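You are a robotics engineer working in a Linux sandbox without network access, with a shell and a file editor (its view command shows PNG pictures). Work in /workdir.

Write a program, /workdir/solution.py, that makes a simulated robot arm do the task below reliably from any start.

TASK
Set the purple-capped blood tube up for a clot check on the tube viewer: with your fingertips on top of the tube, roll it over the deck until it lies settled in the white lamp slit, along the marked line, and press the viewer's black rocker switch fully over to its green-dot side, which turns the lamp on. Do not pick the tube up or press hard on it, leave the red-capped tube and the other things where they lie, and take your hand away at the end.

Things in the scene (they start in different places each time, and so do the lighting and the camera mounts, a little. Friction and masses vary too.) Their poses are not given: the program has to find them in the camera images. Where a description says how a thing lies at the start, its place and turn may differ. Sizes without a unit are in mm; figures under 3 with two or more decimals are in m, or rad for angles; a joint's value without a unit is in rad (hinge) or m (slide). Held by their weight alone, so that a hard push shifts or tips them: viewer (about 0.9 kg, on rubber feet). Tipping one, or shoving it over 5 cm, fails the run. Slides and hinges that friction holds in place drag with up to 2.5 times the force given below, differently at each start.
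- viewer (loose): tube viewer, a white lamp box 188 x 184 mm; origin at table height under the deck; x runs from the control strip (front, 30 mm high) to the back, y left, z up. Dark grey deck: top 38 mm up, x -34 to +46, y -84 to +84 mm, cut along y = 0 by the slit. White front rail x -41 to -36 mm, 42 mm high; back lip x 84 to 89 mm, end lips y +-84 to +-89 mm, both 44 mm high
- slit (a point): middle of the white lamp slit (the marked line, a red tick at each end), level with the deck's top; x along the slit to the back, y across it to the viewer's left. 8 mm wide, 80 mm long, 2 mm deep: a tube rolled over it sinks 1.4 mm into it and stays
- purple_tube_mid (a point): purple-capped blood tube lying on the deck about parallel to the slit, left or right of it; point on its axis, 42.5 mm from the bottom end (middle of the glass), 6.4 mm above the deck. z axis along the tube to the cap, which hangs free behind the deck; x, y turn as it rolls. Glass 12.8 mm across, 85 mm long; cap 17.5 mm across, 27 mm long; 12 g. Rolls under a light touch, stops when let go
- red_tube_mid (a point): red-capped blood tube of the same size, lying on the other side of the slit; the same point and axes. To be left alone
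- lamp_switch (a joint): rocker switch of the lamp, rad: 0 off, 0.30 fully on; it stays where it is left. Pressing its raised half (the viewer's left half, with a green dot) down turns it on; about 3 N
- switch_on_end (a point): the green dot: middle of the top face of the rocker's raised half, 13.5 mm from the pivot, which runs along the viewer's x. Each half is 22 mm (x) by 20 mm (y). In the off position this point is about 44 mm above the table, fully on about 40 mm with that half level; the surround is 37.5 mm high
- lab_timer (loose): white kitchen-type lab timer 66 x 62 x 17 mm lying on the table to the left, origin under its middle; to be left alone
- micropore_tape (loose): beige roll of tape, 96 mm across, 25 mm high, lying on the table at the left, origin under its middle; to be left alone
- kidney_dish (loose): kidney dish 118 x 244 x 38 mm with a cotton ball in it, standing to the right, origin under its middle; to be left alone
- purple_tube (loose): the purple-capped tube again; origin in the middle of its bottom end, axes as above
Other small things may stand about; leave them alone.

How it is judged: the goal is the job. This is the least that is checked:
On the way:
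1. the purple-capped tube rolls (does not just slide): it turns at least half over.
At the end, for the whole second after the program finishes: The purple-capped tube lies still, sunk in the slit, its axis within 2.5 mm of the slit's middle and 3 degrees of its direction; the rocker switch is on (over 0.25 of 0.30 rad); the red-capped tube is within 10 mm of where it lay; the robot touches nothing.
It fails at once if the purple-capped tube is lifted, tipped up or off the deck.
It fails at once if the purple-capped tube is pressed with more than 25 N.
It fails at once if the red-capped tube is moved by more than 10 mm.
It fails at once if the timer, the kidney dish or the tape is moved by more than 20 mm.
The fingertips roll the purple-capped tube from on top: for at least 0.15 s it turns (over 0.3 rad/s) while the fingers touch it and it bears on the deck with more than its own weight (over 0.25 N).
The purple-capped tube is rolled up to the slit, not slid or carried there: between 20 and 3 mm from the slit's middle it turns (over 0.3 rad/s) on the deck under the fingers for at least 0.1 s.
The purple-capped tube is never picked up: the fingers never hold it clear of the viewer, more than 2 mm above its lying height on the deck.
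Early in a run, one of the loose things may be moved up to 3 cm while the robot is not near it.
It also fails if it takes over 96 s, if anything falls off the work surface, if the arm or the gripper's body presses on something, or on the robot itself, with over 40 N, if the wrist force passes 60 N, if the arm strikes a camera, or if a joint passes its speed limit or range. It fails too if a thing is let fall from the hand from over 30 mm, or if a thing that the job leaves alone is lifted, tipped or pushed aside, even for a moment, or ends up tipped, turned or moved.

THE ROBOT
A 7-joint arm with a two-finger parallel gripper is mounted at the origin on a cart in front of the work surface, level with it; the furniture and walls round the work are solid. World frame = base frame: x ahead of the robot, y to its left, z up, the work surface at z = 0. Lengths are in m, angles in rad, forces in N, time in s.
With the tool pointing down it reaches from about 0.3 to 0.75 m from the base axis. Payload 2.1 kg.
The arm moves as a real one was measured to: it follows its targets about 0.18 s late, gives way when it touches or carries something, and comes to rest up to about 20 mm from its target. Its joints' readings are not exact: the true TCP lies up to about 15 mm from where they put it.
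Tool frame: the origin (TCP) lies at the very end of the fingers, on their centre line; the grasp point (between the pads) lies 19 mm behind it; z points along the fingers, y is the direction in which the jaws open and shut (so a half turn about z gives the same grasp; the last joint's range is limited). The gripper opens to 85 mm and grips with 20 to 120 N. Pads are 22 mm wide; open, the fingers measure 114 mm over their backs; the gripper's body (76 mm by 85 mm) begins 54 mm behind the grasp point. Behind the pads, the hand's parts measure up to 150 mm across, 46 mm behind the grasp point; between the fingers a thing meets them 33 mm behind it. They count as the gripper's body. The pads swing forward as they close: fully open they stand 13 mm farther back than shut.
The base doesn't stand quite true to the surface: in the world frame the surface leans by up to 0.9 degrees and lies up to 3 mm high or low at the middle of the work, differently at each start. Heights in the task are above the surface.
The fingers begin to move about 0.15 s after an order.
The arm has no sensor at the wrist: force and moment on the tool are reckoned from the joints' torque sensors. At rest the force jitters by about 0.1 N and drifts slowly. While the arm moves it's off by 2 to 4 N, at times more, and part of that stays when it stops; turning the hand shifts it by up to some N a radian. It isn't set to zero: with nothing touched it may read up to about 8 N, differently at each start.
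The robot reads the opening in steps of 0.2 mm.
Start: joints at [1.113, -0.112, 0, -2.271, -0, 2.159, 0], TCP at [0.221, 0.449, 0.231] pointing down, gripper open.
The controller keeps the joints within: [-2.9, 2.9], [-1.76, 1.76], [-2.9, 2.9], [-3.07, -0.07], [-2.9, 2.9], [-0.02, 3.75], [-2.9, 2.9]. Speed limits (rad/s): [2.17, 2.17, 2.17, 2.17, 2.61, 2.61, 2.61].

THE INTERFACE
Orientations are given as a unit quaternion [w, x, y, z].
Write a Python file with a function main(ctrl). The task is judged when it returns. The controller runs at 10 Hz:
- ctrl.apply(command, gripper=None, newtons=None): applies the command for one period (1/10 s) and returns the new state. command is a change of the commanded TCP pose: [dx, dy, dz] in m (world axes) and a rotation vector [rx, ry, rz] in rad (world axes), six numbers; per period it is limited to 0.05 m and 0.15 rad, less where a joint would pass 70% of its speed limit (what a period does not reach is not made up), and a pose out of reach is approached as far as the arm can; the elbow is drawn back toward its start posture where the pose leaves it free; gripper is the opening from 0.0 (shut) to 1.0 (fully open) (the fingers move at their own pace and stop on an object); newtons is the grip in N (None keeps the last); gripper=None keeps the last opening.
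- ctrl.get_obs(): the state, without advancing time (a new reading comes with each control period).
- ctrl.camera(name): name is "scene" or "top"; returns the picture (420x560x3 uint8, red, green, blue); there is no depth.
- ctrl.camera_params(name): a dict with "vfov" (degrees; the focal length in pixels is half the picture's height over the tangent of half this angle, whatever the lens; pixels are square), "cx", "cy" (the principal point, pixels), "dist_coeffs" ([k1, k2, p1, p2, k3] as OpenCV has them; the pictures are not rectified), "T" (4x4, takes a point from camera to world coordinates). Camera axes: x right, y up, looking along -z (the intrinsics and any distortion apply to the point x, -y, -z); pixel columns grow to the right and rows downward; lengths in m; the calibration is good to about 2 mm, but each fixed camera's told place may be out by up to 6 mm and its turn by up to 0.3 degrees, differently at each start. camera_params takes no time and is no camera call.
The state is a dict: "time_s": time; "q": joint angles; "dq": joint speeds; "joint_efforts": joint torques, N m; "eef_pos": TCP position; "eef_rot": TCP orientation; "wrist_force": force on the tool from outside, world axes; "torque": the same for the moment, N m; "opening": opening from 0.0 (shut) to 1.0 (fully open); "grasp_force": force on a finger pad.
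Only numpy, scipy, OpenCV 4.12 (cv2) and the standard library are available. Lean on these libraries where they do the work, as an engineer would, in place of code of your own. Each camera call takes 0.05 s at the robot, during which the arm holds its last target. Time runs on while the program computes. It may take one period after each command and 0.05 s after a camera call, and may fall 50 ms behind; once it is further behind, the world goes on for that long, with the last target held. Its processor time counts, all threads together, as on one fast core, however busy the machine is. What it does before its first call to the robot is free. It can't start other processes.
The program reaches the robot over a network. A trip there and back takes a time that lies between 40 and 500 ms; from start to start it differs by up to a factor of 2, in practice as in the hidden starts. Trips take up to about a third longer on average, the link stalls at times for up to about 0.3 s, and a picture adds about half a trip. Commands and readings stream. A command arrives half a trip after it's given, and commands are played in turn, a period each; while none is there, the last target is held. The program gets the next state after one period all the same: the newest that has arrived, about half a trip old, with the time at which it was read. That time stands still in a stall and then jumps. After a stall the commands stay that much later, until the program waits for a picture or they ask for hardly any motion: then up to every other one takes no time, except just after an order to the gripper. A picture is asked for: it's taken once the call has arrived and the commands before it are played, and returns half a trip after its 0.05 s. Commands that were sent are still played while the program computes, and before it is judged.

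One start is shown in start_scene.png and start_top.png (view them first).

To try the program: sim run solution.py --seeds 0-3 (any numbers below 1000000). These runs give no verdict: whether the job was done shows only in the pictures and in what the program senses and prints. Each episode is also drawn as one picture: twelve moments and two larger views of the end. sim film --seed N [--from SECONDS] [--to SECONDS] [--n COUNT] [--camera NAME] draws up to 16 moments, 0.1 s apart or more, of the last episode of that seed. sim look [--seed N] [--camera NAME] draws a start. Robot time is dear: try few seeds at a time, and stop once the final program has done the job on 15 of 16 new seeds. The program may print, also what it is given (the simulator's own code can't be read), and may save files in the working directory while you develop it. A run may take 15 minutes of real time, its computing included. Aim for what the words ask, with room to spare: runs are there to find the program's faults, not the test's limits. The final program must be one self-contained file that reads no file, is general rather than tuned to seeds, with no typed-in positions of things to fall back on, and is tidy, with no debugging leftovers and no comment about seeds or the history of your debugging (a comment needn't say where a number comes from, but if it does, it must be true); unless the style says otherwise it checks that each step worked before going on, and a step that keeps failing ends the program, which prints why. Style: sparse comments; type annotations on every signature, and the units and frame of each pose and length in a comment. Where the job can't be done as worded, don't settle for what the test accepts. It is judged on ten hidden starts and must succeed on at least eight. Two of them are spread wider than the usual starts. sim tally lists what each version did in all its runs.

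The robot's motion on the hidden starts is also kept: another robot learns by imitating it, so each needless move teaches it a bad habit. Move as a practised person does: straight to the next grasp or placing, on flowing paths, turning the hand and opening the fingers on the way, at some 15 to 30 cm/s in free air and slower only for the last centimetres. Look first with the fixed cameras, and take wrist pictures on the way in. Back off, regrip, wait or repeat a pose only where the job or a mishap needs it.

View /workdir/start_scene.png

View /workdir/start_top.png

```bash
cd /workdir; ls -la; sim --help; sim run --help; sim look --help; sim film --help; python3 -V; nproc
```

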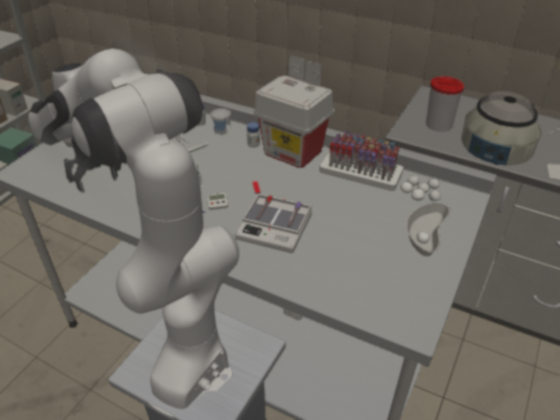

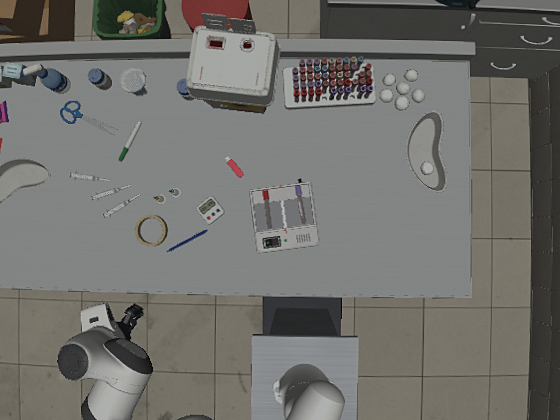

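```text
total 544
drwxr-xr-x  3 agent agent   4096 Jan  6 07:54 .
drwxr-xr-x 23 root  root    4096 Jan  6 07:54 ..
drwxr-xr-x  2 agent agent   4096 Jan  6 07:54 pics
-rw-r--r--  1 agent agent 252106 Jan  1  1970 start_scene.png
-rw-r--r--  1 agent agent 289787 Jan  1  1970 start_top.png
usage: sim [-h] {run,look,film,tally} ...

positional arguments:
  {run,look,film,tally}

options:
  -h, --help            show this help message and exit
usage: sim run [-h] [--seeds SEEDS] [--film] program

positional arguments:
  program

options:
  -h, --help     show this help message and exit
  --seeds SEEDS
  --film
usage: sim look [-h] [--seed SEED] [--camera CAMERA]

options:
  -h, --help       show this help message and exit
  --seed SEED
  --camera CAMERA
usage: sim film [-h] [--seed SEED] [--from START] [--to STOP] [--n N]
                [--camera CAMERA]

options:
  -h, --help       show this help message and exit
  --seed SEED
  --from START
  --to STOP
  --n N
  --camera CAMERA
Python 3.13.15
4
```

```bash
cd /workdir; mkdir -p dev data; cat > dev/grab.py <<'E'
import numpy as np, pickle, time
def main(ctrl):
    o=ctrl.get_obs()
    d={'obs':o}
    for n in ('top','scene'):
        d[n]=[ctrl.camera(n) for _ in range(3)]
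        d[n+'_p']=ctrl.camera_params(n)
        print(n,d[n+'_p'], ctrl.get_obs()['time_s'])
    print(o)
    pickle.dump(d,open('/workdir/data/g_%d.pkl'%time.time_ns(),'wb'))
E
sim run dev/grab.py --seeds 0; ls data pics; sim look --seed 1 --camera top; ls pics
python3 -c "
import cv2
a=cv2.imread('start_top.png')[165:265,235:335];b=cv2.imread('start_scene.png')[175:275,225:325]
import numpy as np
cv2.imwrite('z.png',np.hstack([cv2.resize(x,None,fx=8,fy=8,interpolation=cv2.INTER_CUBIC) for x in (a,b)]))"
```

View /workdir/z.png

```text
seed 0: ran (4.59 s)
  peaks (forces smoothed over 0.04 s; joint_speed as a share of its limit): {'wrist_N': 0.05, 'joint_speed': 0.0}
  printed:
    top {'vfov': 45.62299276024806, 'cx': 284.8451352136625, 'cy': 204.3828911842238, 'dist_coeffs': array([-0.11115362,  0.        ,  0.        ,  0.        ,  0.        ]), 'T': array([[ 0.0026883 ,  0.99857299, -0.05333627,  0.49292074],
           [-0.99997231,  0.00231429, -0.00707281,  0.05487628],
           [-0.00693928,  0.0533538 ,  0.99855156,  1.46645568],
           [ 0.        ,  0.        ,  0.        ,  1.        ]])} 1.475
    scene {'vfov': 43.3789815144981, 'cx': 283.77675414702935, 'cy': 208.5580552575094, 'dist_coeffs': array([-0.11142459,  0.        ,  0.        ,  0.        ,  0.        ]), 'T': array([[ 0.42815334,  0.58691521, -0.6871792 , -0.56120426],
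           [-0.90307026,  0.24935052, -0.34969763, -0.52720653],
           [-0.03389437,  0.7702953 ,  0.63678593,  1.07913115],
           [ 0.        ,  0.        ,  0.        ,  1.        ]])} 3.1167
    {'time_s': 0.0, 'q': array([ 1.11298500e+00, -1.07224611e-01,  2.91329683e-05, -2.27091212e+00,
           -1.27018739e-07,  2.15917270e+00,  2.85291281e-05]), 'dq': array([-8.71828996e-04, -9.32897792e-04, -7.72940633e-04,  1.22990665e-05,
            5.76871440e-04,  1.82517878e-03,  1.23114933e-04]), 'joint_efforts': array([  0.42381591, -28.4629459 ,   0.30290036,  22.99833712,
             0.7677154 ,   2.15589136,  -0.15020812]), 'eef_pos': array([0.22075984, 0.44806987, 0.22907519]), 'eef_rot': array([ 0.00119381,  0.84911074,  0.52821006, -0.00191591]), 'wrist_force': array([ 1.81120874,  1.77928033, -2.87173131]), 'torque': array([ 0.21186143, -0.42420596, -0.13097924]), 'grasp_force': 0.0, 'opening': 0.9988992974238876}
1 run
data:
g_1799222146871041340.pkl

pics:
picture: /workdir/pics/look_1.png
look_1.png
```

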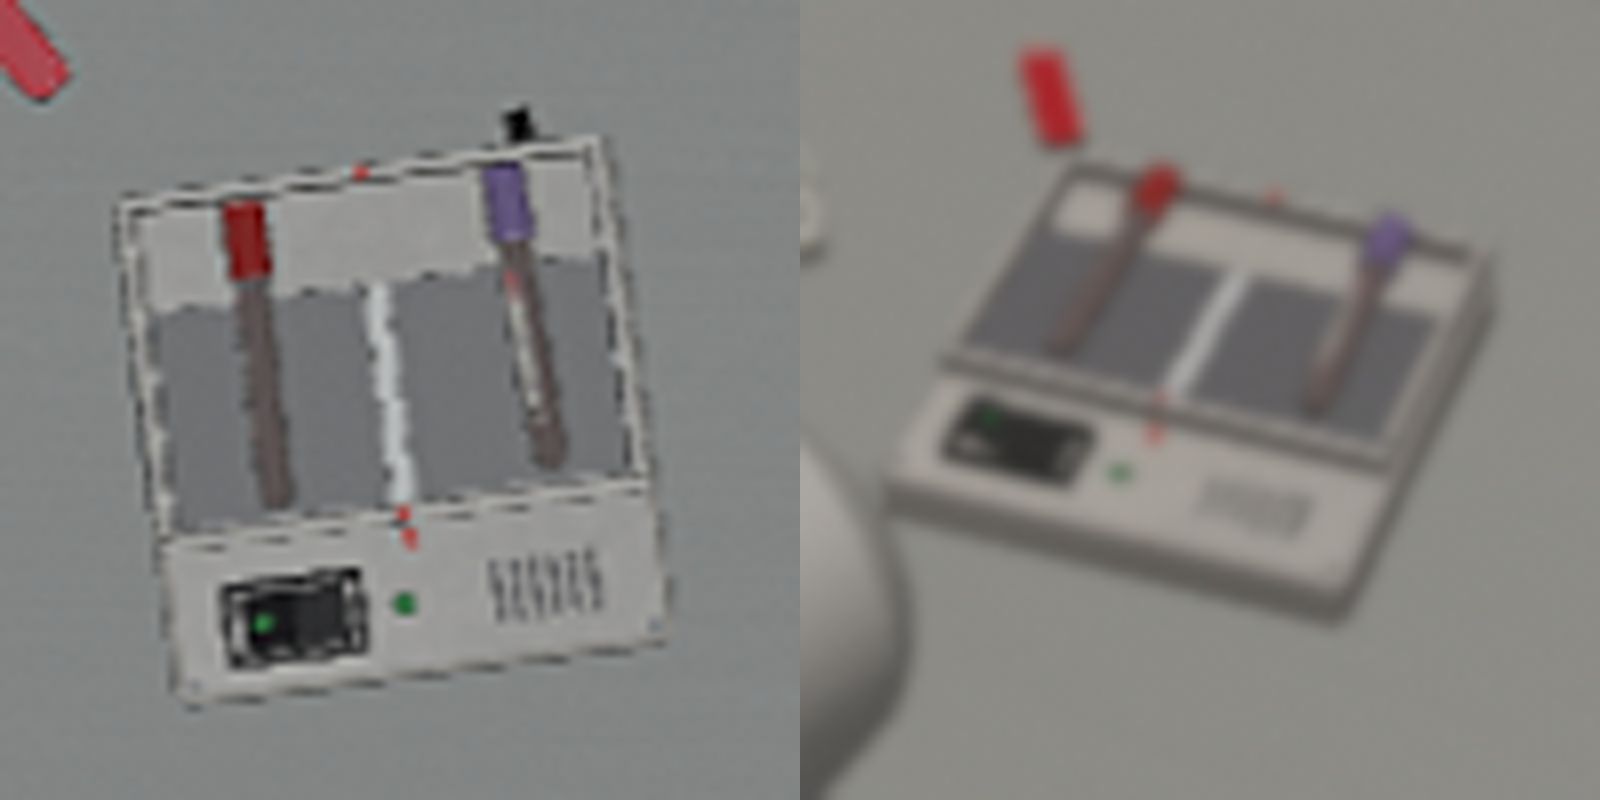

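```bash
cd /workdir; for s in $(seq 0 11); do for c in top scene; do sim look --seed $s --camera $c >/dev/null; cp pics/look_$s.png data/look_${c}_$s.png; done; done; python3 -c "
import cv2,numpy as np
for c in ('top','scene'):
  im=[cv2.imread(f'data/look_{c}_{s}.png') for s in range(12)];print(im[0].shape)
  cv2.imwrite(f'z_{c}.png',np.vstack([np.hstack(im[i*3:i*3+3]) for i in range(4)]))"; sim tally
```

View /workdir/z_top.png

View /workdir/z_scene.png

```text
version 1, dev/grab.py: 1 runs, on seeds 0; peak wrist force 0 N, highest fall 0 mm, largest shift of a thing to be left alone 0 mm
The program as it stands hasn't run.
cp: cannot stat 'pics/look_0.png': No such file or directory
cp: cannot stat 'pics/look_0.png': No such file or directory
[ WARN:0@0.017] global loadsave.cpp:275 findDecoder imread_('data/look_top_0.png'): can't open/read file: check file path/integrity
Traceback (most recent call last):
  File "<string>", line 4, in <module>
    im=[cv2.imread(f'data/look_{c}_{s}.png') for s in range(12)];print(im[0].shape)
                                                                       ^^^^^^^^^^^
AttributeError: 'NoneType' object has no attribute 'shape'
```

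```text
The path /workdir/z_top.png does not exist. Please provide a valid path.
```

```text
The path /workdir/z_scene.png does not exist. Please provide a valid path.
```

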